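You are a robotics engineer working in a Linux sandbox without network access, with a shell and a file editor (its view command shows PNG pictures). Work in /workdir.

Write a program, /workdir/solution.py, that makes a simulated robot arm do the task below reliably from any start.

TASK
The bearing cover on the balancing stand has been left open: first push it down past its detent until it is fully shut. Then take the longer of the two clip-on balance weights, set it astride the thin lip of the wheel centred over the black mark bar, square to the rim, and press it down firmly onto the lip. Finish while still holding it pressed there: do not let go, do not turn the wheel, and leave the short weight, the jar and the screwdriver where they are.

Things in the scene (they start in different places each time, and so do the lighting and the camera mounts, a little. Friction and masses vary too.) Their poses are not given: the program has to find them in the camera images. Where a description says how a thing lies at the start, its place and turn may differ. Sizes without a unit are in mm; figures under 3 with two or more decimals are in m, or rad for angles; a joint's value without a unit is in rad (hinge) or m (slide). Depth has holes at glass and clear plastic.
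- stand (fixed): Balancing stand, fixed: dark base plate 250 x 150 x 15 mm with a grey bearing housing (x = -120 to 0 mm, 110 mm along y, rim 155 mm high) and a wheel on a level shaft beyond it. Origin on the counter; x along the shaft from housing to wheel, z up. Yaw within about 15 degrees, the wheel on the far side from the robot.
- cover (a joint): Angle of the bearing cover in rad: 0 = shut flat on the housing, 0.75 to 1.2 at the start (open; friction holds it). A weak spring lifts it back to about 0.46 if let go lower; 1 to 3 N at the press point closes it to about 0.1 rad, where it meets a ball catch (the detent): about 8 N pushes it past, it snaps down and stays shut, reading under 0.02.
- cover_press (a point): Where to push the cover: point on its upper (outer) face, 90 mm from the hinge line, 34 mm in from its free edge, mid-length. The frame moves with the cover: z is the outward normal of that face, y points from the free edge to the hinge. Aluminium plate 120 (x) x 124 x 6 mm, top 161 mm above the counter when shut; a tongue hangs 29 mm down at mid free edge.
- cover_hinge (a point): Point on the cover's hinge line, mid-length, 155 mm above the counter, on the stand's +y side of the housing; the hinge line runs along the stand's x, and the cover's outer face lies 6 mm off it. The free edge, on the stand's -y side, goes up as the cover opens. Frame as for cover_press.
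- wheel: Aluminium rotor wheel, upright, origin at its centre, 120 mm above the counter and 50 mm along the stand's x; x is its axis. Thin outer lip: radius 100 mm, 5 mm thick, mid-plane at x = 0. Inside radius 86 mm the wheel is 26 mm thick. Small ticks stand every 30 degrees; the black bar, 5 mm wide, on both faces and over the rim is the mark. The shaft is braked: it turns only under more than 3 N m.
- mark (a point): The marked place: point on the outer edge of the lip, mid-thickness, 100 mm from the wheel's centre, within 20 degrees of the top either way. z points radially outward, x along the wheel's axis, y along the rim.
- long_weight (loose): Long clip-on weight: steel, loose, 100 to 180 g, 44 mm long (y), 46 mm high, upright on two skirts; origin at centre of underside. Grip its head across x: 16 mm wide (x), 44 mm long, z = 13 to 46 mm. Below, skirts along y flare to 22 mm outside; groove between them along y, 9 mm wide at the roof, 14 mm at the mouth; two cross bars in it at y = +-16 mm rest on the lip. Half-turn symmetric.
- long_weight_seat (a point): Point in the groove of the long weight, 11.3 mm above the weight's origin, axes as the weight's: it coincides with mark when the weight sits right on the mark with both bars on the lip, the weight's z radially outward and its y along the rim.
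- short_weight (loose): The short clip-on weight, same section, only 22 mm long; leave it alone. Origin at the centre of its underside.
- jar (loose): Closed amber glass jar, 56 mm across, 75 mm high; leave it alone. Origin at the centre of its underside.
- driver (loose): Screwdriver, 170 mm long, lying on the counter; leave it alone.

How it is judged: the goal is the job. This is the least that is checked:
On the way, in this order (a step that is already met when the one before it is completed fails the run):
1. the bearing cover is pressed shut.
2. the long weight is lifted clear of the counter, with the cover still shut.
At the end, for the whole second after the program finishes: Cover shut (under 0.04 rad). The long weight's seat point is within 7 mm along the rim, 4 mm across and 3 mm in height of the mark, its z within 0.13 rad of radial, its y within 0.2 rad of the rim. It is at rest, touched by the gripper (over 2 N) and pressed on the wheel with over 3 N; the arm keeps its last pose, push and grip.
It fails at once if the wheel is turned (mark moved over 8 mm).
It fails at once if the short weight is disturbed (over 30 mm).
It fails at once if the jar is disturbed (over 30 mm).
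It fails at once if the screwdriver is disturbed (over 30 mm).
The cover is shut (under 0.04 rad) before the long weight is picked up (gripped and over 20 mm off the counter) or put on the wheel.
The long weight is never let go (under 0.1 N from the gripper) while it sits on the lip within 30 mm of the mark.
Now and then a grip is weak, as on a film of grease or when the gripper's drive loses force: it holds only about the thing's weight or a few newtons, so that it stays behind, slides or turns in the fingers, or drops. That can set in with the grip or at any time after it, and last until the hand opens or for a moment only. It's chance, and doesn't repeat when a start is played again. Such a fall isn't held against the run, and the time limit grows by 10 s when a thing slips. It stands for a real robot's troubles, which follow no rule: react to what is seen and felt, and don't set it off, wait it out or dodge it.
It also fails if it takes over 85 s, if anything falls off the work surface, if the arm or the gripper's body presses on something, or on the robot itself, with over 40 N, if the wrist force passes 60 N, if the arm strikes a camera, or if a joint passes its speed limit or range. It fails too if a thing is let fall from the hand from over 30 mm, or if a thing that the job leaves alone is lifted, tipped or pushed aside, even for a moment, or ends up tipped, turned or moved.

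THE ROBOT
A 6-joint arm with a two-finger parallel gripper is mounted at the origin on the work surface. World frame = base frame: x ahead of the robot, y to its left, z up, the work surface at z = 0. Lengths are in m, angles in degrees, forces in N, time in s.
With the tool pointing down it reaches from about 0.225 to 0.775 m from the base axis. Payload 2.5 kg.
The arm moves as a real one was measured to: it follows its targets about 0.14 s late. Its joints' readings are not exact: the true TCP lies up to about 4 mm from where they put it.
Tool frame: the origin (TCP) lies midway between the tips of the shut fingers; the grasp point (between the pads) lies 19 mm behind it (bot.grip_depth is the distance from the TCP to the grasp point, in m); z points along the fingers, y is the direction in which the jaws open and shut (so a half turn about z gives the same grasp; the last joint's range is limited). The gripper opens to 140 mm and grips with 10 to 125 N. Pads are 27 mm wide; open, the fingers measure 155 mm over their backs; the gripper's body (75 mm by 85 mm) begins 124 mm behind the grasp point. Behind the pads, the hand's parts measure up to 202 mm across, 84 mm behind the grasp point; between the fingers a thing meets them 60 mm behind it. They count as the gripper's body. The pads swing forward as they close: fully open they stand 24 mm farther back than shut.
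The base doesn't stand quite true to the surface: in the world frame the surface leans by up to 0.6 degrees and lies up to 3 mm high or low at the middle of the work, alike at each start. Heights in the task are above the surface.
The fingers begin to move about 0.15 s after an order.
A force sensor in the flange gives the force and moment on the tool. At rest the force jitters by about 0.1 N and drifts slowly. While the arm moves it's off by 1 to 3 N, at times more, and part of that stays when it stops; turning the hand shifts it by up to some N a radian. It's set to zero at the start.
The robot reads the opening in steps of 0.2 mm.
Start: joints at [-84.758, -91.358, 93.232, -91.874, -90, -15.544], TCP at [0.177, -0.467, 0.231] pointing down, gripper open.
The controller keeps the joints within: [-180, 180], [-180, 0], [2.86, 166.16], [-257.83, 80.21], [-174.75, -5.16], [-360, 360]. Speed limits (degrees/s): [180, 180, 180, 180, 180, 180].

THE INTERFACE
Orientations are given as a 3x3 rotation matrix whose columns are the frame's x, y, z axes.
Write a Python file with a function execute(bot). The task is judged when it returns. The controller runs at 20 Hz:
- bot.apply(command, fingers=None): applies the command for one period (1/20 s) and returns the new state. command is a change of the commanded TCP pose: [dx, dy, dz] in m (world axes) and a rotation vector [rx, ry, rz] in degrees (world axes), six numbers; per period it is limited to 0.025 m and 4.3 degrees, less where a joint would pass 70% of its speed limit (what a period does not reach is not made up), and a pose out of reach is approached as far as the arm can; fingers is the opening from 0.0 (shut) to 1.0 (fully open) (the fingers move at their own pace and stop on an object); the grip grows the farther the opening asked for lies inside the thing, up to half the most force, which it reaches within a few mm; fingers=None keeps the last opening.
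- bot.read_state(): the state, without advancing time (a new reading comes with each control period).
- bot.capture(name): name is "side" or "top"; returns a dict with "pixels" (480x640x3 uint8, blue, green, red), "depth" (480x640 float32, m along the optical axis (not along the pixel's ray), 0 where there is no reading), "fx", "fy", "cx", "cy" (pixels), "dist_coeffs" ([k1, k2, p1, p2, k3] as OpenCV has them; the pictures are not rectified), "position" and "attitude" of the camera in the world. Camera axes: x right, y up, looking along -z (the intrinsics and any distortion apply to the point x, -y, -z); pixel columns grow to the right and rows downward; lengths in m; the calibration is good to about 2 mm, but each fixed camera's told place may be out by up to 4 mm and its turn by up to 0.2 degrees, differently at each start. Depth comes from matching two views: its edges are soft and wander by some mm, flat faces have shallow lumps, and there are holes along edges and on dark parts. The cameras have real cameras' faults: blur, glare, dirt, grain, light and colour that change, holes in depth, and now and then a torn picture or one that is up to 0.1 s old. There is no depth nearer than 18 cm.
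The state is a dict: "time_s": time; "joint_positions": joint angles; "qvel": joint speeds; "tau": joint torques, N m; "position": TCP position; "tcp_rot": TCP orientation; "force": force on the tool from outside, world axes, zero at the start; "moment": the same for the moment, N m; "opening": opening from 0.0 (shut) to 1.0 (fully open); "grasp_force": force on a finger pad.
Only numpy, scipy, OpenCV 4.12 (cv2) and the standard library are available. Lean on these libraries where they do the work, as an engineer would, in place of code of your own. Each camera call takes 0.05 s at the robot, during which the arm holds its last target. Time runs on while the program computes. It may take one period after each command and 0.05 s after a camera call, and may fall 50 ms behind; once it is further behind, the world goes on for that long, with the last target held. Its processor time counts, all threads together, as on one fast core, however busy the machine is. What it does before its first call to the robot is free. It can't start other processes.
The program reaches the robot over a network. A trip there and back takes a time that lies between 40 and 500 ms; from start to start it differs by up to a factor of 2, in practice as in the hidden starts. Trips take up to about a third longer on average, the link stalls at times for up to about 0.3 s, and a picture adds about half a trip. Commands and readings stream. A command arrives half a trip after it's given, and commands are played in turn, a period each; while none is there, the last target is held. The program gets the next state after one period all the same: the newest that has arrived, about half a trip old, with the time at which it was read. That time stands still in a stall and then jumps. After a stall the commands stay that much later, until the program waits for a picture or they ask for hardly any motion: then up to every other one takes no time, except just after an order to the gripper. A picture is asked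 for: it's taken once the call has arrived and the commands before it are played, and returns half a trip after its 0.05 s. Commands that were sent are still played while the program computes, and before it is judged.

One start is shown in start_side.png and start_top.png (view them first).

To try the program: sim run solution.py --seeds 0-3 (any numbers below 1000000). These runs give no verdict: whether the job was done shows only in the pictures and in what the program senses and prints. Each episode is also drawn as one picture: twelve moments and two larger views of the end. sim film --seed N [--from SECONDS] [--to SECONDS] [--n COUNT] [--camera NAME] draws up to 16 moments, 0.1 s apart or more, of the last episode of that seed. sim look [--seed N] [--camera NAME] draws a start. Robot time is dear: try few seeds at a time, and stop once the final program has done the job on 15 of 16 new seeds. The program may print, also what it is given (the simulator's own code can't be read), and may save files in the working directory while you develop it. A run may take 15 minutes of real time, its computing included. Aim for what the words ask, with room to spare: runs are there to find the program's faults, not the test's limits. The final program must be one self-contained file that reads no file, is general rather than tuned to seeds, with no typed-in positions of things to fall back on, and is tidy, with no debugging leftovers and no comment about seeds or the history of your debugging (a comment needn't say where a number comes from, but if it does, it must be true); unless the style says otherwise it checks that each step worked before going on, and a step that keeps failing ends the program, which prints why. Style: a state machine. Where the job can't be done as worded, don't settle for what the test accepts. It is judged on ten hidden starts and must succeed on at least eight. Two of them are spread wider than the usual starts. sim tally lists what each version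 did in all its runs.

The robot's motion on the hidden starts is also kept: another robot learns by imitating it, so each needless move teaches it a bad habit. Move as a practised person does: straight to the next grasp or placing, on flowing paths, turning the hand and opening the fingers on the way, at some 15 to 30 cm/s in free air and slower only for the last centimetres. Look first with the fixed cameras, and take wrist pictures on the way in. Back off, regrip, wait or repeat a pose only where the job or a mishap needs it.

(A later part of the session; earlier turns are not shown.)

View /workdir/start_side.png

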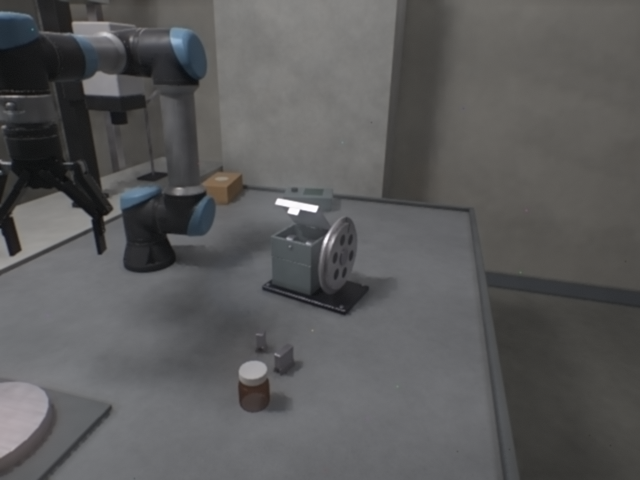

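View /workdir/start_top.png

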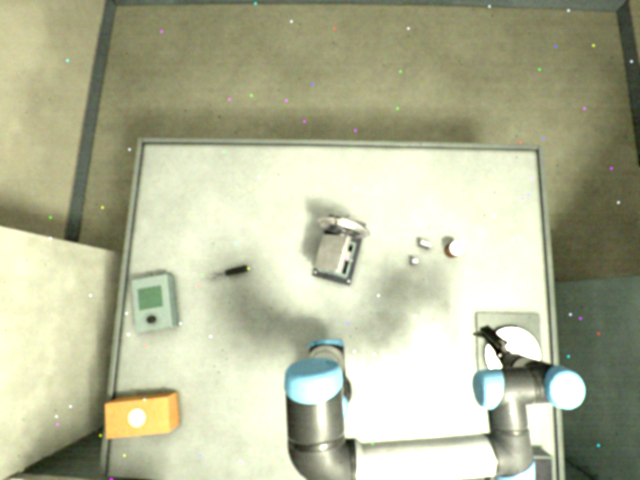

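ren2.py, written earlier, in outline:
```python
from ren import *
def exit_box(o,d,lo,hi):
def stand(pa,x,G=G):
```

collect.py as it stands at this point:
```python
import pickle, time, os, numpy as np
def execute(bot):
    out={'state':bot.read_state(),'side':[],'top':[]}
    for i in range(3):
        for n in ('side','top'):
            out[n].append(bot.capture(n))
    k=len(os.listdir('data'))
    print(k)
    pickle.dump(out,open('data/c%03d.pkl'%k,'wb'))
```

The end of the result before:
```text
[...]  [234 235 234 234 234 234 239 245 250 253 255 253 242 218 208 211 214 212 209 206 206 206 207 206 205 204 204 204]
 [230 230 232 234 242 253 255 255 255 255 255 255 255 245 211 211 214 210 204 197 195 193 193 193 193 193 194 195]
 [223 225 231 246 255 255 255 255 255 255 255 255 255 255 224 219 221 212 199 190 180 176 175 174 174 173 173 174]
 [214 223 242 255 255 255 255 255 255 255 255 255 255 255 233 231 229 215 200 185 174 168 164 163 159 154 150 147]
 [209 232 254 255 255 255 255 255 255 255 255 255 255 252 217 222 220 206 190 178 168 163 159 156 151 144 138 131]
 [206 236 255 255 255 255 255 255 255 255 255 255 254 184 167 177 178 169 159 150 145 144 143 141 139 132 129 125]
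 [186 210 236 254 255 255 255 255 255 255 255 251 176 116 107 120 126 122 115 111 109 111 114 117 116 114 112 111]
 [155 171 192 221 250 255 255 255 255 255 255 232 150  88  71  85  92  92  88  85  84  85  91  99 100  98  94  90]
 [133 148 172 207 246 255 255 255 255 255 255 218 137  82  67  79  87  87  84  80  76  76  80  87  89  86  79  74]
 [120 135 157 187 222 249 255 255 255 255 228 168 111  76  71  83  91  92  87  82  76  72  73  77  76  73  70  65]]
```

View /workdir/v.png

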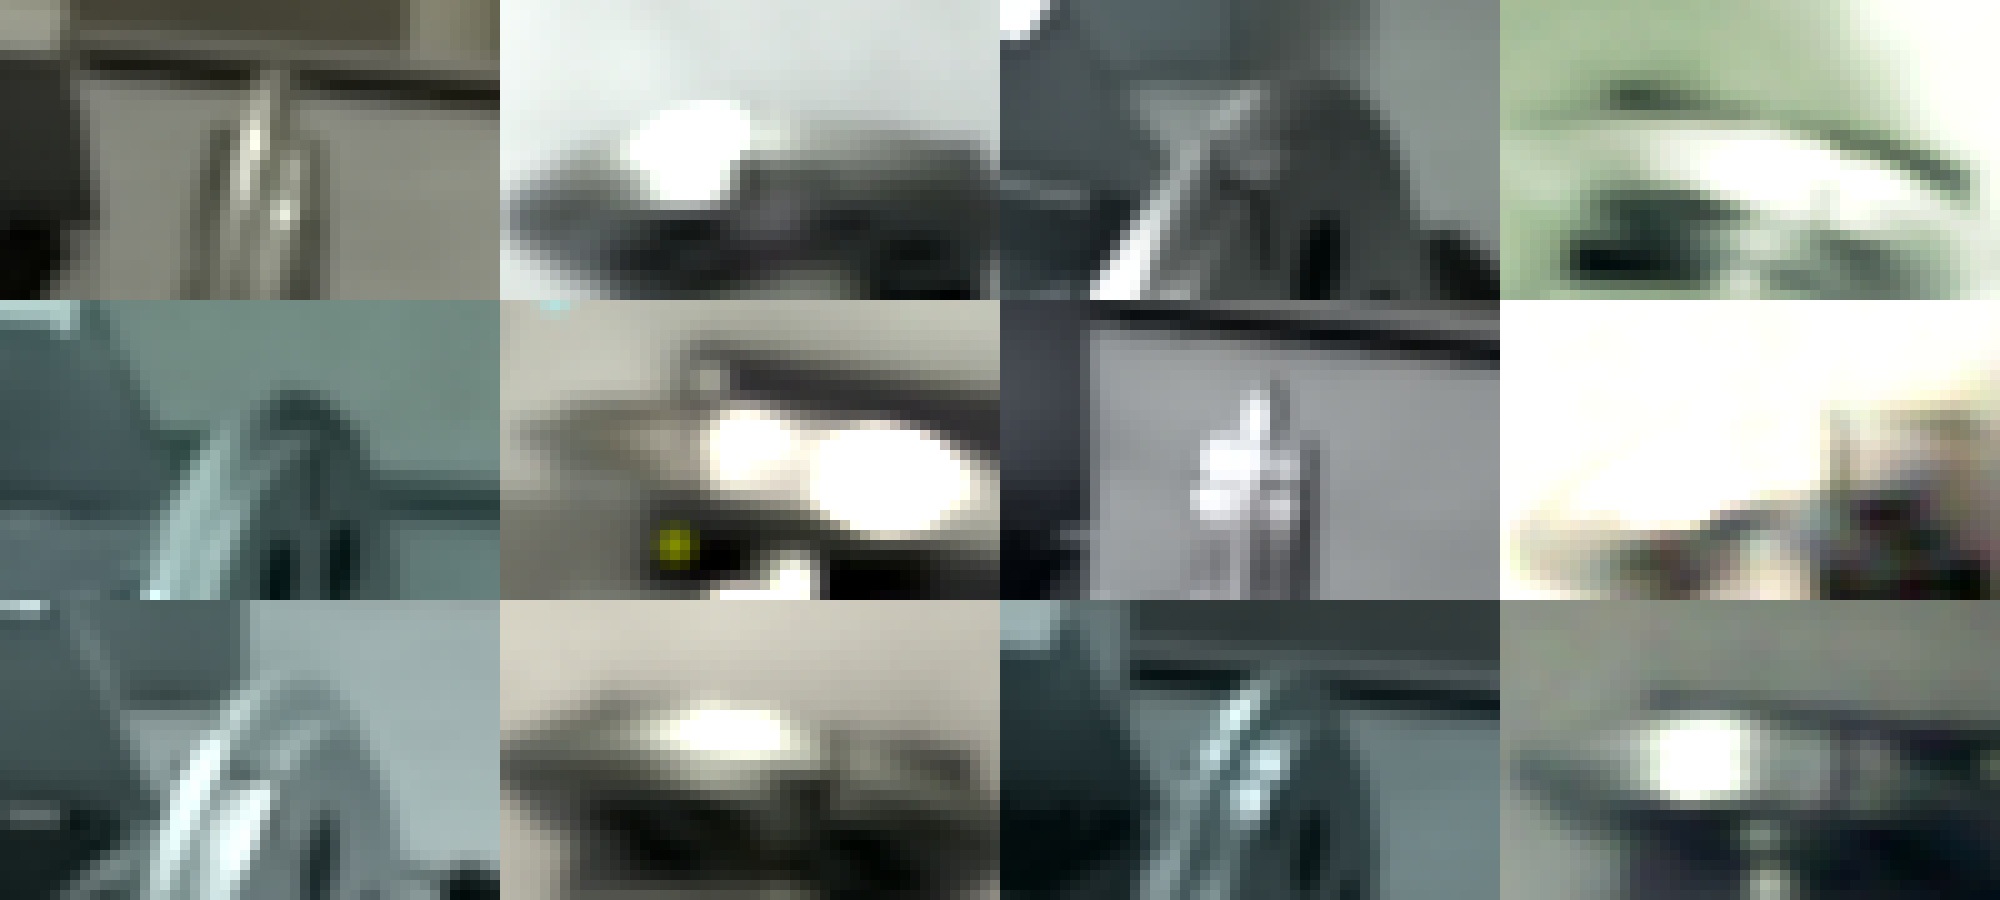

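```bash
cd /workdir; cat > mk3.py <<'EOF'
from ren2 import *
import sys
X=pickle.load(open('X2.pkl','rb'))
def samp(V,x,p,img=None):
    uv=V.project(p@rz(x[2]).T+[x[0],x[1],0]).astype(np.float32)
    return cv2.remap(V.gray if img is None else img,uv[...,0],uv[...,1],cv2.INTER_CUBIC)
def wp(xx,r,a): 
    xx,r,a=np.broadcast_arrays(xx,r,a); return np.stack([.05+xx,r*np.sin(a),.12+r*np.cos(a)],-1)
A=np.radians(np.arange(-24,24.01,.25))
def bar(V,x,side):
    prof=np.array([[0,.1],[.0025,.095],[.0025,.088],[.006,.086],[.010,.086],[.013,.084],[.013,.076]])*[side,1]
    d=.0055/prof[:,1:]
    c,l,r=[np.log(np.maximum(samp(V,x,wp(prof[:,:1],prof[:,1:],A+k*d)),0)+10) for k in(0,-1,1)]
    return (l+r-2*c).mean(0)/2, np.minimum(l-c,r-c).mean(0), np.minimum((l-c).mean(0),(r-c).mean(0))
def holes(V,x,R=.055):
    a=np.radians(np.arange(0,360,5.)); best=(0,0)
    g=np.log(V.gray+10)
    dx,dz=[q.reshape(-1,1) for q in np.meshgrid(np.arange(-.003,.0031,.0005),np.arange(-.003,.0031,.001))]
    p=wp(.013+dx,R,a[None]); p[...,2]+=dz
    I=samp(V,x,p,g); F=(I*np.exp(6j*a)).mean(1)*2
    k=np.argmax(abs(F)); 
    res=I[k]-I[k].mean()
    return np.angle(F[k])/6,abs(F[k]),abs(F[k])/res.std()/1.414,dx[k,0],dz[k,0]
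img=np.full((1400,1500,3),255,np.uint8)
for i in range(14):
    S,T=load('data/c%03d.pkl'%i); x=X[i][0]
    b=bar(T,X[i][1],-1); h=holes(S,x); bs=bar(S,x,1)
    o=rz(x[2]).T@(S.t-[x[0],x[1],.12])-[.063,0,0]
    print(i,'top',np.degrees([A[np.argmax(q)] for q in b]),np.array([q.max() for q in b]),'holes %.1f amp %.2f coh %.2f dx %.1f dz %.1f'%(np.degrees(h[0]),h[1],h[2],h[3]*1e3,h[4]*1e3),'graze %.1f'%np.degrees(np.arcsin(o[0]/np.linalg.norm(o))),'side',np.degrees(A[np.argmax(bs[0])]).round(1),bs[0].max().round(2),[round(holes(S,x,R)[1],2) for R in(.051,.053,.055,.057)])
    ox,oy=(i%3)*500,(i//3)*280+150
    cv2.line(img,(ox,oy),(ox+480,oy),(200,200,200)); cv2.putText(img,str(i),(ox,oy-100),0,.8,(0,0,0))
    for q,col in zip((b[0],b[2],bs[0]),((255,0,0),(0,0,255),(0,170,0))):
        cv2.polylines(img,[np.c_[ox+240+np.degrees(A)*10,oy-q*400].astype(np.int32)],False,col)
    u=int(ox+240+np.degrees(h[0])*10); cv2.line(img,(u,oy-100),(u,oy+100),(0,0,0))
cv2.imwrite('v.png',img)
EOF
python3 mk3.py
```

View /workdir/v.png

```text
0 top [-17.  -18.  -18.5] [0.21 0.12 0.12] holes -16.7 amp 0.45 coh 0.96 dx -0.5 dz 0.0 graze 23.9 side -16.0 0.2 [np.float64(0.48), np.float64(0.47), np.float64(0.45), np.float64(0.41)]
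1 top [4.  4.5 4.5] [0.23 0.19 0.22] holes 16.4 amp 0.03 coh 0.07 dx -3.0 dz 3.0 graze -2.9 side 1.0 0.01 [np.float64(0.02), np.float64(0.03), np.float64(0.03), np.float64(0.04)]
2 top [-9. -9. -9.] [0.29 0.25 0.28] holes -9.4 amp 0.37 coh 0.95 dx 0.0 dz -1.0 graze 23.9 side -10.2 0.05 [np.float64(0.41), np.float64(0.4), np.float64(0.37), np.float64(0.33)]
3 top [5.75 6.   6.25] [0.21 0.16 0.2 ] holes 4.6 amp 0.34 coh 0.96 dx 0.0 dz -1.0 graze 19.4 side 6.0 0.04 [np.float64(0.38), np.float64(0.37), np.float64(0.34), np.float64(0.3)]
4 top [2.   1.25 0.5 ] [0.26 0.11 0.14] holes 23.0 amp 0.05 coh 0.29 dx -3.0 dz -3.0 graze 5.3 side -19.2 0.02 [np.float64(0.05), np.float64(0.05), np.float64(0.05), np.float64(0.05)]
5 top [5.25 5.25 5.25] [0.19 0.16 0.19] holes 5.1 amp 0.17 coh 0.92 dx -0.5 dz -2.0 graze 10.5 side 2.2 0.02 [np.float64(0.17), np.float64(0.17), np.float64(0.17), np.float64(0.16)]
6 top [-14.75 -14.75 -14.5 ] [0.24 0.14 0.24] holes -15.0 amp 0.30 coh 0.96 dx -1.0 dz -1.0 graze 18.9 side -14.5 0.14 [np.float64(0.34), np.float64(0.33), np.float64(0.3), np.float64(0.27)]
7 top [-5.25 -5.   -4.75] [0.25 0.22 0.24] holes -4.8 amp 0.20 coh 0.91 dx -0.5 dz -2.0 graze 12.6 side -7.0 0.04 [np.float64(0.2), np.float64(0.2), np.float64(0.2), np.float64(0.18)]
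8 top [5.25 5.75 6.25] [0.43 0.26 0.28] holes 17.6 amp 0.03 coh 0.29 dx 2.0 dz -3.0 graze 1.6 side 2.2 0.02 [np.float64(0.03), np.float64(0.03), np.float64(0.03), np.float64(0.03)]
9 top [-17.25 -17.75 -18.25] [0.17 0.11 0.13] holes 15.2 amp 0.09 coh 0.28 dx 3.0 dz 3.0 graze 2.3 side -17.8 0.08 [np.float64(0.08), np.float64(0.09), np.float64(0.09), np.float64(0.09)]
10 top [16.  16.5 17. ] [0.11 0.05 0.06] holes 14.8 amp 0.22 coh 0.96 dx 0.5 dz 0.0 graze 17.0 side 16.2 0.01 [np.float64(0.24), np.float64(0.23), np.float64(0.22), np.float64(0.21)]
11 top [-17.25 -17.25 -18.  ] [0.03 0.02 0.02] holes -16.9 amp 0.34 coh 0.97 dx -2.0 dz -1.0 graze 23.5 side -18.8 0.15 [np.float64(0.35), np.float64(0.35), np.float64(0.34), np.float64(0.32)]
12 top [ 12.5  -10.    -9.25] [0.14 0.04 0.04] holes 10.6 amp 0.36 coh 0.95 dx -0.5 dz -1.0 graze 22.2 side 10.0 0.03 [np.float64(0.4), np.float64(0.39), np.float64(0.36), np.float64(0.32)]
13 top [-19.25 -20.   -20.25] [0.13 0.07 0.09] holes -17.9 amp 0.28 coh 0.96 dx 0.5 dz 0.0 graze 16.2 side -17.0 0.14 [np.float64(0.3), np.float64(0.3), np.float64(0.28), np.float64(0.26)]
```

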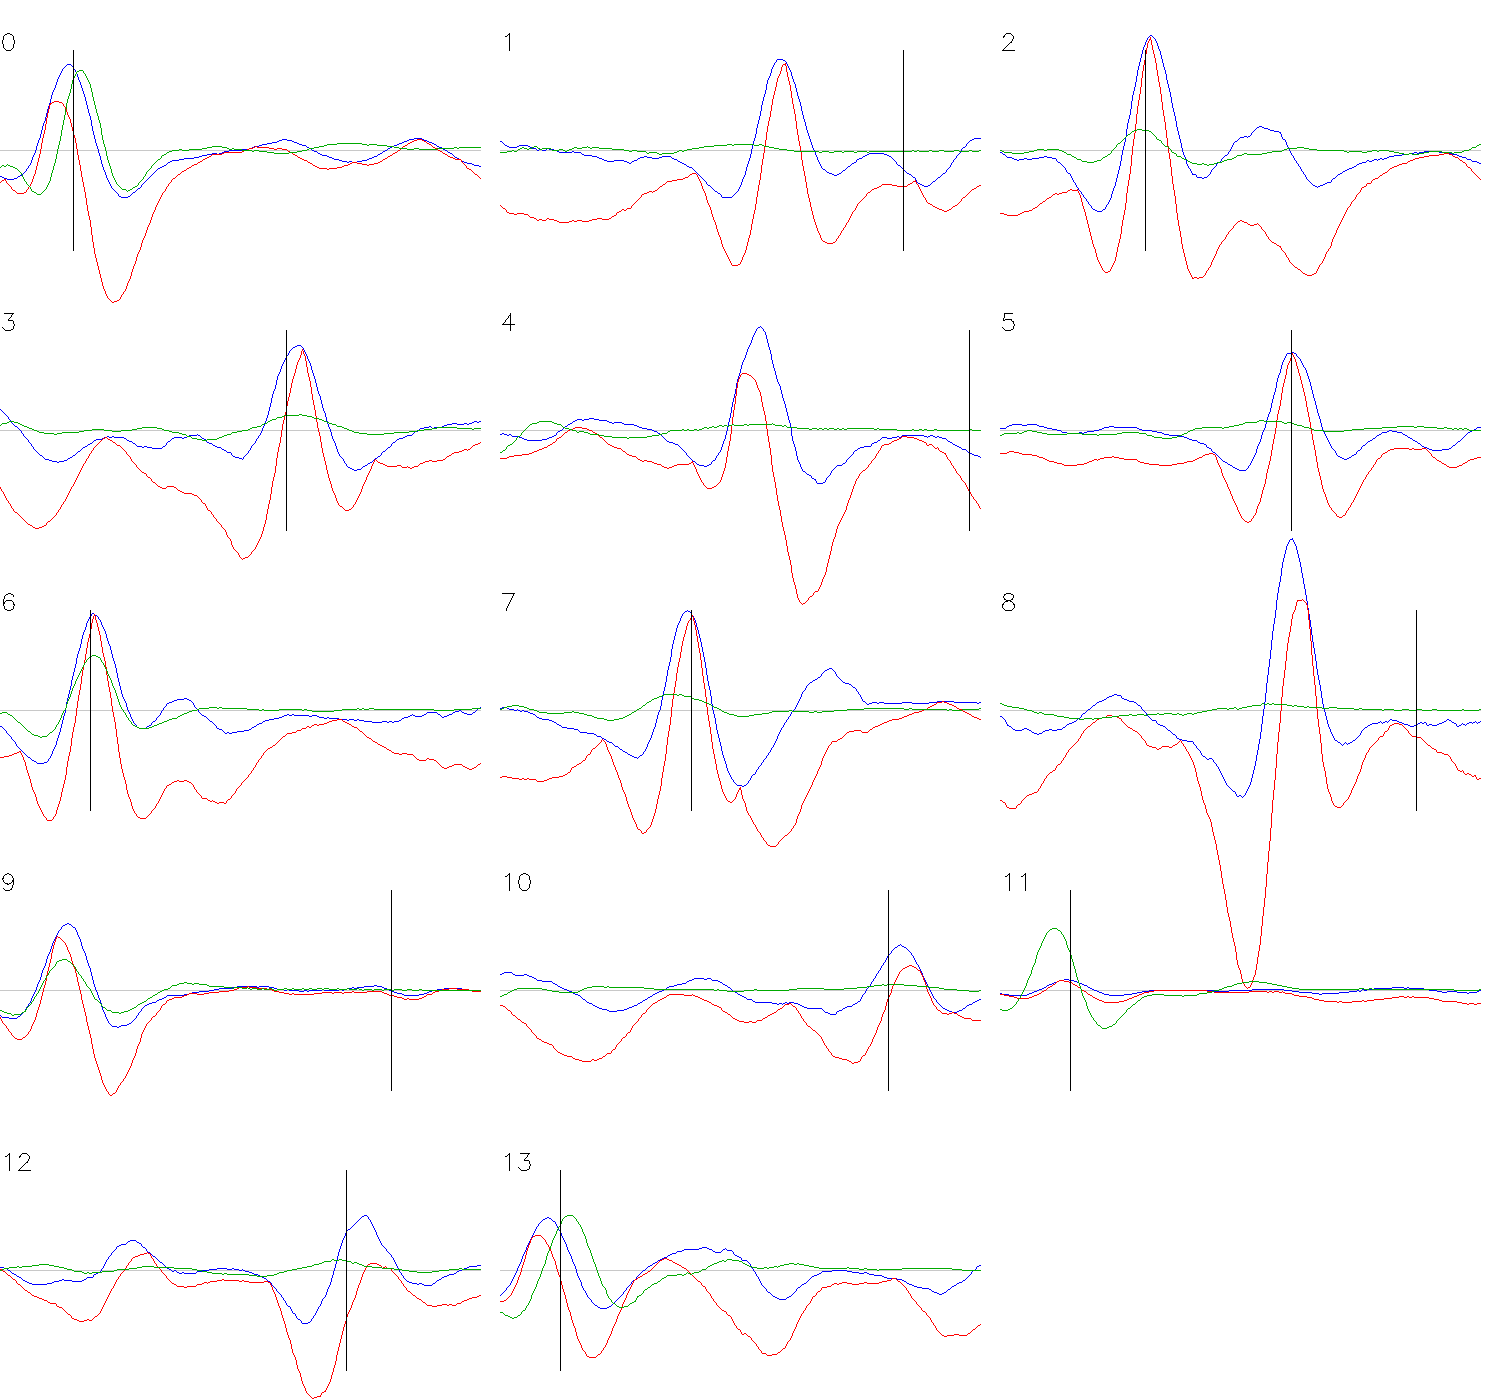

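```bash
cd /workdir; cat > wt.py <<'EOF'
from ren2 import *
X=pickle.load(open('X2.pkl','rb'))
def wmodel(pa,x,L):
    o,d=pa.rays(rz(x[2]),np.array([x[0],x[1],0]))
    return np.minimum.reduce([pa.floor,hit_box(o,d,[-.008,-L/2,.012],[.008,L/2,.046]),hit_box(o,d,[-.0105,-L/2,0],[.0105,L/2,.012])])
def gn2(pas,model,x,steps,it=5):
    x=np.array(x,float)
    for i in range(it):
        H=0;b=0;c=0
        for pa in pas:
            m=pa.soft(model(pa,x),1.)
            J=np.stack([(pa.soft(model(pa,x+e),1.)-pa.soft(model(pa,x-e),1.))[pa.valid]/(2*e.max()) for e in np.diag(steps)],1)
            g=cv2.dilate(np.hypot(*np.gradient(m)),np.ones((3,3)))
            s=np.hypot(.003,.5*g)[pa.valid]; r=(pa.depth-m)[pa.valid]/s
            w=1/(1+(r/3)**2); A=J/s[:,None]; H=H+(A.T*w)@A; b=b+(A.T*w)@r; c+=np.log1p(((pa.depth-m)[pa.valid]/.01)**2).sum()
        x+=np.linalg.solve(H,b)
    return x,c
tiles=[]
for i in range(14):
    S,T=load('data/c%03d.pkl'%i); d=np.r_[(X[i][0]-X[i][1])[:2]/2,0]
    S.t-=d;S.P-=d;T.t+=d;T.P+=d; x=np.mean(X[i],0)
    P=T.P; z=cv2.GaussianBlur(np.where(T.valid,P[...,2],0),(0,0),.8)
    q=local(P,x)
    m=(z>.014)&(np.hypot(P[...,0],P[...,1])<.85)&(P[...,0]>.2)&(abs(P[...,1])<.6)
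    lab,n=ndimage.label(m)
    for k in range(1,n+1):
        b=(lab==k)&T.valid
        if b.sum()<5: continue
        p=P[b]; c=p.mean(0); h=np.percentile(p[:,2],90)
        s=f'{i} n={b.sum()} c={c*1e3} h={h*1e3:.0f}'
        if b.sum()<200 and h<.06 and h>.025:
            w,v=np.linalg.eigh(np.cov(p[:,:2].T)); yaw=np.arctan2(v[1,0],v[0,0])
            cs=np.array([[a,b_,c_] for a in(-.027,.027) for b_ in(-.027,.027) for c_ in(0,.046)])+[c[0],c[1],0]
            pas=[Patch(V,cs,2) for V in(S,T)]
            t=time.time()
            xl,cl=gn2(pas,lambda pa,x:wmodel(pa,x,.044),[c[0],c[1],yaw],[.0015,.0015,.07])
            t=time.time()-t
            xs,cs_=gn2(pas,lambda pa,x:wmodel(pa,x,.022),[c[0],c[1],yaw],[.0015,.0015,.07])
            s+=f' sd={np.sqrt(w)*1e3} long {cl:.0f} short {cs_:.0f} t={t:.2f}'
            if cl<cs_:
                s+=f' LONG {xl*[1e3,1e3,57.3]}'+''.join(f' {(gn2([pa],lambda pa,x:wmodel(pa,x,.044),xl,[.0015,.0015,.07])[0]-xl)*[1e3,1e3,57.3]}' for pa in pas)
                row=[]
                for V in(S,T):
                    pts=np.array([[a,b_,c_] for c_ in(0,.046) for a,b_ in((-.008,-.022),(.008,-.022),(.008,.022),(-.008,.022))])@rz(xl[2]).T+[xl[0],xl[1],0]
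                    uv=V.project(pts); u,v=uv.mean(0).astype(int)-20
                    g=V.gray[v:v+40,u:u+40]; g=cv2.cvtColor(cv2.resize(((g-g.min())/np.ptp(g)*255).astype(np.uint8),None,fx=6,fy=6,interpolation=cv2.INTER_CUBIC),8)
                    uv=((uv-[u,v]+.5)*6).astype(np.int32); cv2.polylines(g,[uv[4:]],True,(0,0,255)); row.append(g)
                tiles.append(np.hstack(row))
        print(s)
tiles+=[tiles[0]*0]*(16-len(tiles))
cv2.imwrite('v.png',np.vstack([np.hstack(tiles[i:i+4]) for i in range(0,16,4)]))
EOF
OMP_NUM_THREADS=1 python3 wt.py
```

View /workdir/v.png

```text
0 n=2346 c=[517.87 -42.51 151.65] h=256
0 n=39 c=[ 654.22 -273.56   27.68] h=41 sd=[6.11 8.43] long 672 short 239 t=0.01
0 n=109 c=[528.12 319.02  20.41] h=24
0 n=143 c=[ 511.68 -456.99   65.13] h=76
0 n=81 c=[ 483.54 -221.73   31.02] h=44 sd=[ 6.89 14.08] long 181 short 775 t=0.01 LONG [ 484.71 -221.17  -76.88] [0.42 0.14 0.13] [-1.7  -0.57  2.33]
0 n=5 c=[ 288.42 -564.88   15.06] h=16
0 n=1444 c=[ 218.57 -431.53  493.98] h=627
0 n=6 c=[ 261.96 -592.13   23.32] h=30 sd=[2.54 5.7 ] long 5757 short 5674 t=0.01
Traceback (most recent call last):
  File "/workdir/wt.py", line 41, in <module>
    s+=f' LONG {xl*[1e3,1e3,57.3]}'+''.join(f' {(gn2([pa],lambda pa,x:wmodel(pa,x,.044),xl,[.0015,.0015,.07])[0]-xl)*[1e3,1e3,57.3]}' for pa in pas)
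                                    ~~~~~~~^^^^^^^^^^^^^^^^^^^^^^^^^^^^^^^^^^^^^^^^^^^^^^^^^^^^^^^^^^^^^^^^^^^^^^^^^^^^^^^^^^^^^^^^^^^^^^^^^^^^^^^^^
  File "/workdir/wt.py", line 41, in <genexpr>
    s+=f' LONG {xl*[1e3,1e3,57.3]}'+''.join(f' {(gn2([pa],lambda pa,x:wmodel(pa,x,.044),xl,[.0015,.0015,.07])[0]-xl)*[1e3,1e3,57.3]}' for pa in pas)
                                                 ~~~^^^^^^^^^^^^^^^^^^^^^^^^^^^^^^^^^^^^^^^^^^^^^^^^^^^^^^^^^
  File "/workdir/wt.py", line 16, in gn2
    x+=np.linalg.solve(H,b)
       ~~~~~~~~~~~~~~~^^^^^
numpy.linalg.LinAlgError: Singular matrix
```

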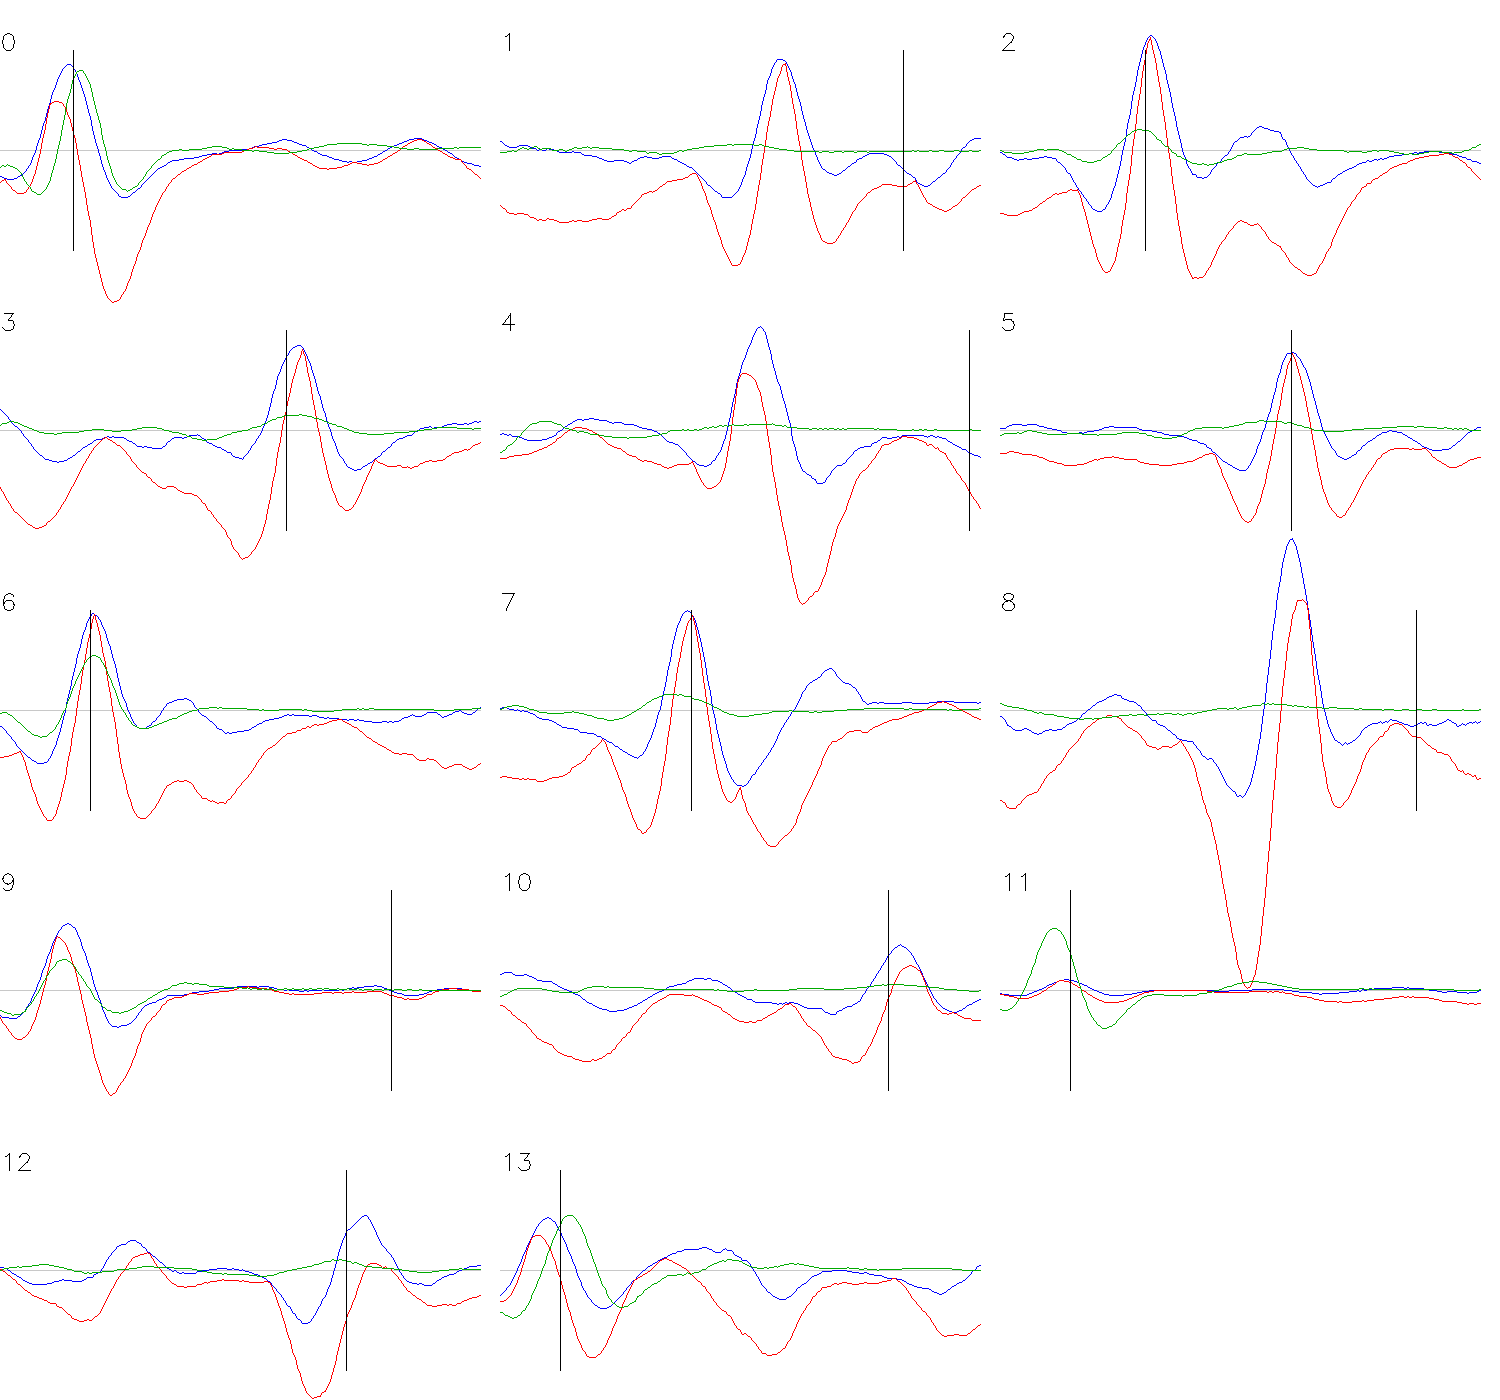

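```bash
cd /workdir; sed -i 's/np.linalg.solve(H,b)/np.linalg.solve(H+np.diag(.05\/np.square(steps)),b)/; s/b.sum()<5/b.sum()<15/; s/^        print(s)/        if b.sum()<400: print(s)/' wt.py; OMP_NUM_THREADS=1 python3 wt.py
```

View /workdir/v.png

```text
0 n=39 c=[ 654.22 -273.56   27.68] h=41 sd=[6.11 8.43] long 674 short 239 t=0.01
0 n=109 c=[528.12 319.02  20.41] h=24
0 n=143 c=[ 511.68 -456.99   65.13] h=76
0 n=81 c=[ 483.54 -221.73   31.02] h=44 sd=[ 6.89 14.08] long 181 short 780 t=0.01 LONG [ 484.7  -221.17  -76.89] [0.4  0.14 0.16] [-1.69 -0.56  2.33]
0 n=44 c=[233.73 597.58  40.68] h=60 sd=[1.34 6.74] long 2423 short 2582 t=0.01 LONG [241.43 611.35 -66.07] [-19.34 -30.96 -74.98] [ 1.07  0.29 -1.74]
0 n=70 c=[203.39   8.5  201.97] h=219
1 n=160 c=[ 566.84 -481.85   65.57] h=77
1 n=36 c=[ 581.83 -267.14   29.06] h=41 sd=[5.54 8.53] long 532 short 229 t=0.01
1 n=122 c=[466.73 411.93  22.94] h=28 sd=[ 7.1  21.72] long 2194 short 2260 t=0.01 LONG [ 466.98  408.48 -113.52] [ -5.95 -43.25 235.75] [-0.37  0.39 -5.03]
1 n=88 c=[ 393.32 -358.23   32.46] h=45 sd=[ 7.63 13.82] long 182 short 862 t=0.01 LONG [ 393.61 -360.29  -54.33] [ 0.03 -0.29  0.91] [ 0.5   2.16 -7.87]
1 n=54 c=[202.4   10.78 202.46] h=218
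1 n=313 c=[203.73  25.95 578.25] h=607
2 n=34 c=[ 639.93 -289.91   29.7 ] h=40 sd=[5.56 7.47] long 451 short 229 t=0.01
2 n=149 c=[ 574.81 -430.12   66.01] h=79
2 n=116 c=[500.73 406.54  21.7 ] h=26 sd=[ 6.03 23.94] long 2423 short 2448 t=0.01 LONG [ 497.77  404.85 -115.51] [ -0.54 -37.63  10.9 ] [ 0.72  1.5  -0.02]
2 n=76 c=[ 463.46 -404.82   30.55] h=45 sd=[ 6.56 15.73] long 288 short 465 t=0.01 LONG [ 462.17 -397.17 -136.73] [-0.42  1.07 -0.16] [ 0.73 -6.66  3.33]
2 n=34 c=[232.66 597.58  37.52] h=51 sd=[1.29 6.94] long 2414 short 2562 t=0.01 LONG [243.77 610.51 -69.87] [  18.88 -116.55   71.01] [-0.5   0.21 -0.59]
2 n=124 c=[204.22   9.64 178.79] h=223
3 n=32 c=[ 628.89 -295.85   28.42] h=40 sd=[5.03 8.35] long 640 short 251 t=0.01
3 n=78 c=[ 551.98 -338.67   32.33] h=44 sd=[ 6.45 15.25] long 662 short 1242 t=0.01 LONG [ 555.63 -335.91  -95.35] [0.51 0.48 0.25] [-3.82 -2.93  1.06]
3 n=117 c=[530.09 406.64  22.5 ] h=28 sd=[ 6.58 24.11] long 3487 short 3517 t=0.01 LONG [ 528.54  404.39 -120.09] [  0.05 -16.19  97.01] [ 0.18 -0.34 -4.96]
3 n=168 c=[ 528.93 -423.79   64.7 ] h=78
3 n=81 c=[240.56 596.68  37.74] h=57 sd=[ 1.83 13.74] long 1479 short 1791 t=0.01 LONG [240.1  604.63 -88.16] [ 3.89 -7.49 19.11] [ 2.56  2.49 14.27]
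3 n=55 c=[202.7    9.84 209.24] h=221
3 n=244 c=[202.87  22.63 572.48] h=596
4 n=131 c=[ 643.66 -513.71   70.48] h=76
4 n=115 c=[527.45 332.71  22.24] h=27 sd=[ 6.57 22.96] long 3379 short 3422 t=0.01 LONG [ 526.46  331.46 -126.06] [ -5.31 -23.39 158.56] [ -0.7    0.56 -12.69]
4 n=87 c=[ 486.36 -225.22   31.54] h=43 sd=[ 8.09 12.42] long 223 short 748 t=0.01 LONG [ 489.48 -224.14  -71.5 ] [0.11 0.18 0.79] [-2.   -1.86 -5.42]
4 n=34 c=[ 455.85 -306.84   29.53] h=40 sd=[5.95 7.3 ] long 458 short 174 t=0.01
4 n=46 c=[231.74 597.47  41.71] h=58 sd=[1.29 8.99] long 1286 short 1573 t=0.01 LONG [239.35 607.27 -76.35] [ 3.   -0.68 23.86] [-0.47  3.14  4.14]
4 n=110 c=[204.43   8.04 192.07] h=224
4 n=387 c=[204.27  22.52 581.  ] h=615
5 n=155 c=[ 621.76 -488.53   64.2 ] h=75
5 n=35 c=[ 630.04 -298.24   28.54] h=41 sd=[5.77 8.71] long 690 short 200 t=0.01
5 n=65 c=[ 517.61 -214.67   29.76] h=41 sd=[ 5.95 13.57] long 256 short 598 t=0.01 LONG [ 515.73 -216.9  -127.66] [-0.07 -0.47 -0.88] [1.14 2.57 7.92]
5 n=124 c=[476.18 356.56  22.21] h=27 sd=[ 6.1  24.36] long 3562 short 3612 t=0.01 LONG [ 475.88  354.63 -120.44] [  5.63 -53.06 -53.69] [ 0.16  0.06 -5.6 ]
5 n=60 c=[237.85 597.63  34.88] h=53 sd=[ 1.37 10.1 ] long 1286 short 1678 t=0.01 LONG [239.6  606.23 -89.28] [ 1.69 -4.07 12.31] [0.9  2.56 0.91]
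5 n=60 c=[203.48  -0.93 201.88] h=218
5 n=359 c=[203.8   25.68 578.8 ] h=607
6 n=83 c=[ 626.6  -287.78   29.62] h=42 sd=[ 8.17 13.31] long 200 short 400 t=0.01 LONG [ 624.91 -287.04 -181.19] [ 0.04 -0.12 -0.48] [ 0.68  0.16 -3.7 ]
6 n=100 c=[568.76 376.07  20.5 ] h=24
6 n=175 c=[ 574.09 -459.52   63.87] h=77
6 n=44 c=[ 357.42 -227.03   29.19] h=41 sd=[6.18 7.64] long 527 short 184 t=0.01
6 n=100 c=[240.84 594.42  43.69] h=62
6 n=51 c=[201.9    3.12 205.65] h=222
6 n=268 c=[203.05  19.01 575.37] h=600
7 n=165 c=[ 624.72 -509.43   65.54] h=76
7 n=75 c=[ 568.95 -229.7    32.62] h=46 sd=[ 6.19 14.55] long 228 short 816 t=0.01 LONG [ 568.14 -230.55  -88.09] [-0.05  0.06 -0.93] [ 0.19 -0.07  0.96]
7 n=114 c=[507.56 406.19  20.75] h=25 sd=[ 6.2  22.53] long 3605 short 3626 t=0.01 LONG [ 506.76  402.22 -148.37] [ -7.89 -48.99  17.63] [  0.3   -1.12 -14.88]
7 n=38 c=[ 473.44 -323.9    28.57] h=41 sd=[5.37 7.98] long 496 short 205 t=0.01
7 n=118 c=[249.39 597.08  37.8 ] h=55 sd=[ 1.65 19.93] long 1612 short 1945 t=0.01 LONG [242.47 605.74 -89.68] [ 5.6  -2.57 -2.56] [-1.06  1.42  6.31]
7 n=66 c=[202.83   4.61 204.17] h=222
8 n=98 c=[ 566.48 -266.22   33.01] h=49 sd=[ 8.44 15.71] long 253 short 553 t=0.01 LONG [ 565.67 -263.7   162.43] [-0.23  0.63  0.75] [ 0.92 -1.84 -4.84]
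8 n=117 c=[525.07 357.41  21.38] h=27 sd=[ 6.3  23.61] long 2306 short 2300 t=0.01
8 n=154 c=[ 504.53 -450.07   65.47] h=78
8 n=54 c=[ 425.16 -270.72   28.67] h=42 sd=[7.02 9.15] long 536 short 257 t=0.01
8 n=58 c=[233.59 595.63  38.94] h=57 sd=[2.15 8.47] long 934 short 1216 t=0.01 LONG [241.39 608.6  -66.9 ] [ -2.11   0.44 -24.74] [ 0.65 -0.23 -0.29]
8 n=66 c=[203.15   4.18 202.85] h=219
8 n=366 c=[203.62  20.9  574.23] h=603
9 n=68 c=[ 616.13 -203.06   29.13] h=39 sd=[ 6.44 13.49] long 268 short 360 t=0.01 LONG [ 617.17 -201.3  -145.5 ] [ 0.1   0.42 -0.37] [-1.44 -1.2   1.93]
9 n=156 c=[ 571.45 -490.56   62.01] h=76
9 n=116 c=[538.04 396.9   21.24] h=25 sd=[ 6.42 23.96] long 2331 short 2367 t=0.01 LONG [ 543.39  392.21 -120.66] [ 16.9  -31.45  15.31] [ 1.98 -2.11 -5.5 ]
9 n=38 c=[ 476.27 -270.25   27.88] h=40 sd=[6.04 7.86] long 450 short 192 t=0.01
9 n=46 c=[233.46 596.81  39.87] h=58 sd=[1.65 7.29] long 1441 short 1565 t=0.01 LONG [238.37 607.83 -79.74] [  6.06 -13.   -18.49] [3.21 2.3  7.56]
9 n=88 c=[203.48  11.7  201.9 ] h=219
10 n=164 c=[ 622.19 -464.08   62.4 ] h=77
10 n=112 c=[553.94 314.06  21.14] h=25 sd=[ 6.28 22.15] long 3659 short 3696 t=0.01 LONG [ 551.91  313.3  -133.41] [ -9.92 -38.24 127.61] [ -0.15   0.42 -12.12]
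10 n=83 c=[ 539.23 -343.9    30.73] h=43 sd=[ 7.99 13.68] long 344 short 825 t=0.01 LONG [ 538.03 -344.78  158.25] [-0.16 -0.15  0.22] [ 0.94  1.03 -5.31]
10 n=37 c=[ 412.48 -270.89   30.19] h=42 sd=[5.9  8.04] long 515 short 221 t=0.01
10 n=45 c=[234.87 598.07  41.56] h=56 sd=[1.13 9.83] long 1127 short 1446 t=0.01 LONG [241.29 610.62 -86.55] [ 4.35 -0.52  0.56] [-2.34 -0.28 -4.76]
10 n=75 c=[203.37  13.59 204.07] h=220
11 n=117 c=[ 601.47 -475.27   68.85] h=77
11 n=44 c=[ 577.38 -312.55   30.16] h=44 sd=[6.85 8.27] long 560 short 204 t=0.01
11 n=134 c=[557.54 392.24  22.44] h=27 sd=[ 7.56 24.21] long 1410 short 1423 t=0.01 LONG [ 558.32  385.01 -147.7 ] [ 1.24 -7.86  4.49] [ 2.99 -1.3   4.66]
11 n=68 c=[ 473.85 -212.33   31.43] h=44 sd=[ 6.09 13.82] long 239 short 686 t=0.01 LONG [ 472.2  -213.62 -108.97] [ 0.06 -0.59  1.2 ] [ 1.81  1.58 -5.56]
11 n=68 c=[232.4  596.26  38.26] h=53 sd=[ 1.97 11.41] long 2660 short 2817 t=0.01 LONG [235.26 606.82 -73.84] [ -12.42   -8.36 -291.88] [1.27 0.36 1.47]
11 n=32 c=[201.86  -5.94 196.1 ] h=213
11 n=234 c=[203.32  15.32 574.49] h=605
12 n=94 c=[ 649.01 -234.75   31.61] h=44 sd=[ 8.76 14.57] long 289 short 708 t=0.01 LONG [ 649.37 -232.31  -48.6 ] [0.27 0.74 0.83] [-1.57 -2.67 -3.14]
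12 n=128 c=[518.13 406.46  21.44] h=26 sd=[ 6.7  22.84] long 880 short 834 t=0.01
12 n=165 c=[ 516.58 -451.23   62.76] h=76
12 n=48 c=[ 447.8  -311.47   29.14] h=45 sd=[6.72 8.83] long 857 short 538 t=0.01
12 n=76 c=[234.2  596.67  38.32] h=58 sd=[ 1.53 11.54] long 3557 short 3722 t=0.01 LONG [235.44 607.68 -82.74] [  4.25  11.7  -89.78] [ 1.07 -0.    8.89]
12 n=37 c=[202.5  -10.91 190.4 ] h=215
12 n=316 c=[203.3   19.01 577.6 ] h=606
13 n=44 c=[ 630.61 -240.01   27.98] h=42 sd=[6.88 8.69] long 458 short 167 t=0.01
13 n=111 c=[554.35 340.46  20.51] h=24
13 n=165 c=[ 542.48 -459.12   62.83] h=77
13 n=82 c=[ 459.3  -196.82   31.86] h=48 sd=[ 7.16 14.36] long 222 short 793 t=0.01 LONG [ 460.19 -194.94  -92.5 ] [-0.23  0.49 -0.38] [-0.09 -1.4   1.53]
13 n=55 c=[236.89 598.36  35.4 ] h=53 sd=[ 0.97 10.73] long 1201 short 1538 t=0.01 LONG [240.73 608.86 -90.81] [ 2.57 -2.26 13.79] [ 0.06  0.21 -5.01]
13 n=73 c=[202.91   5.59 199.5 ] h=219
```

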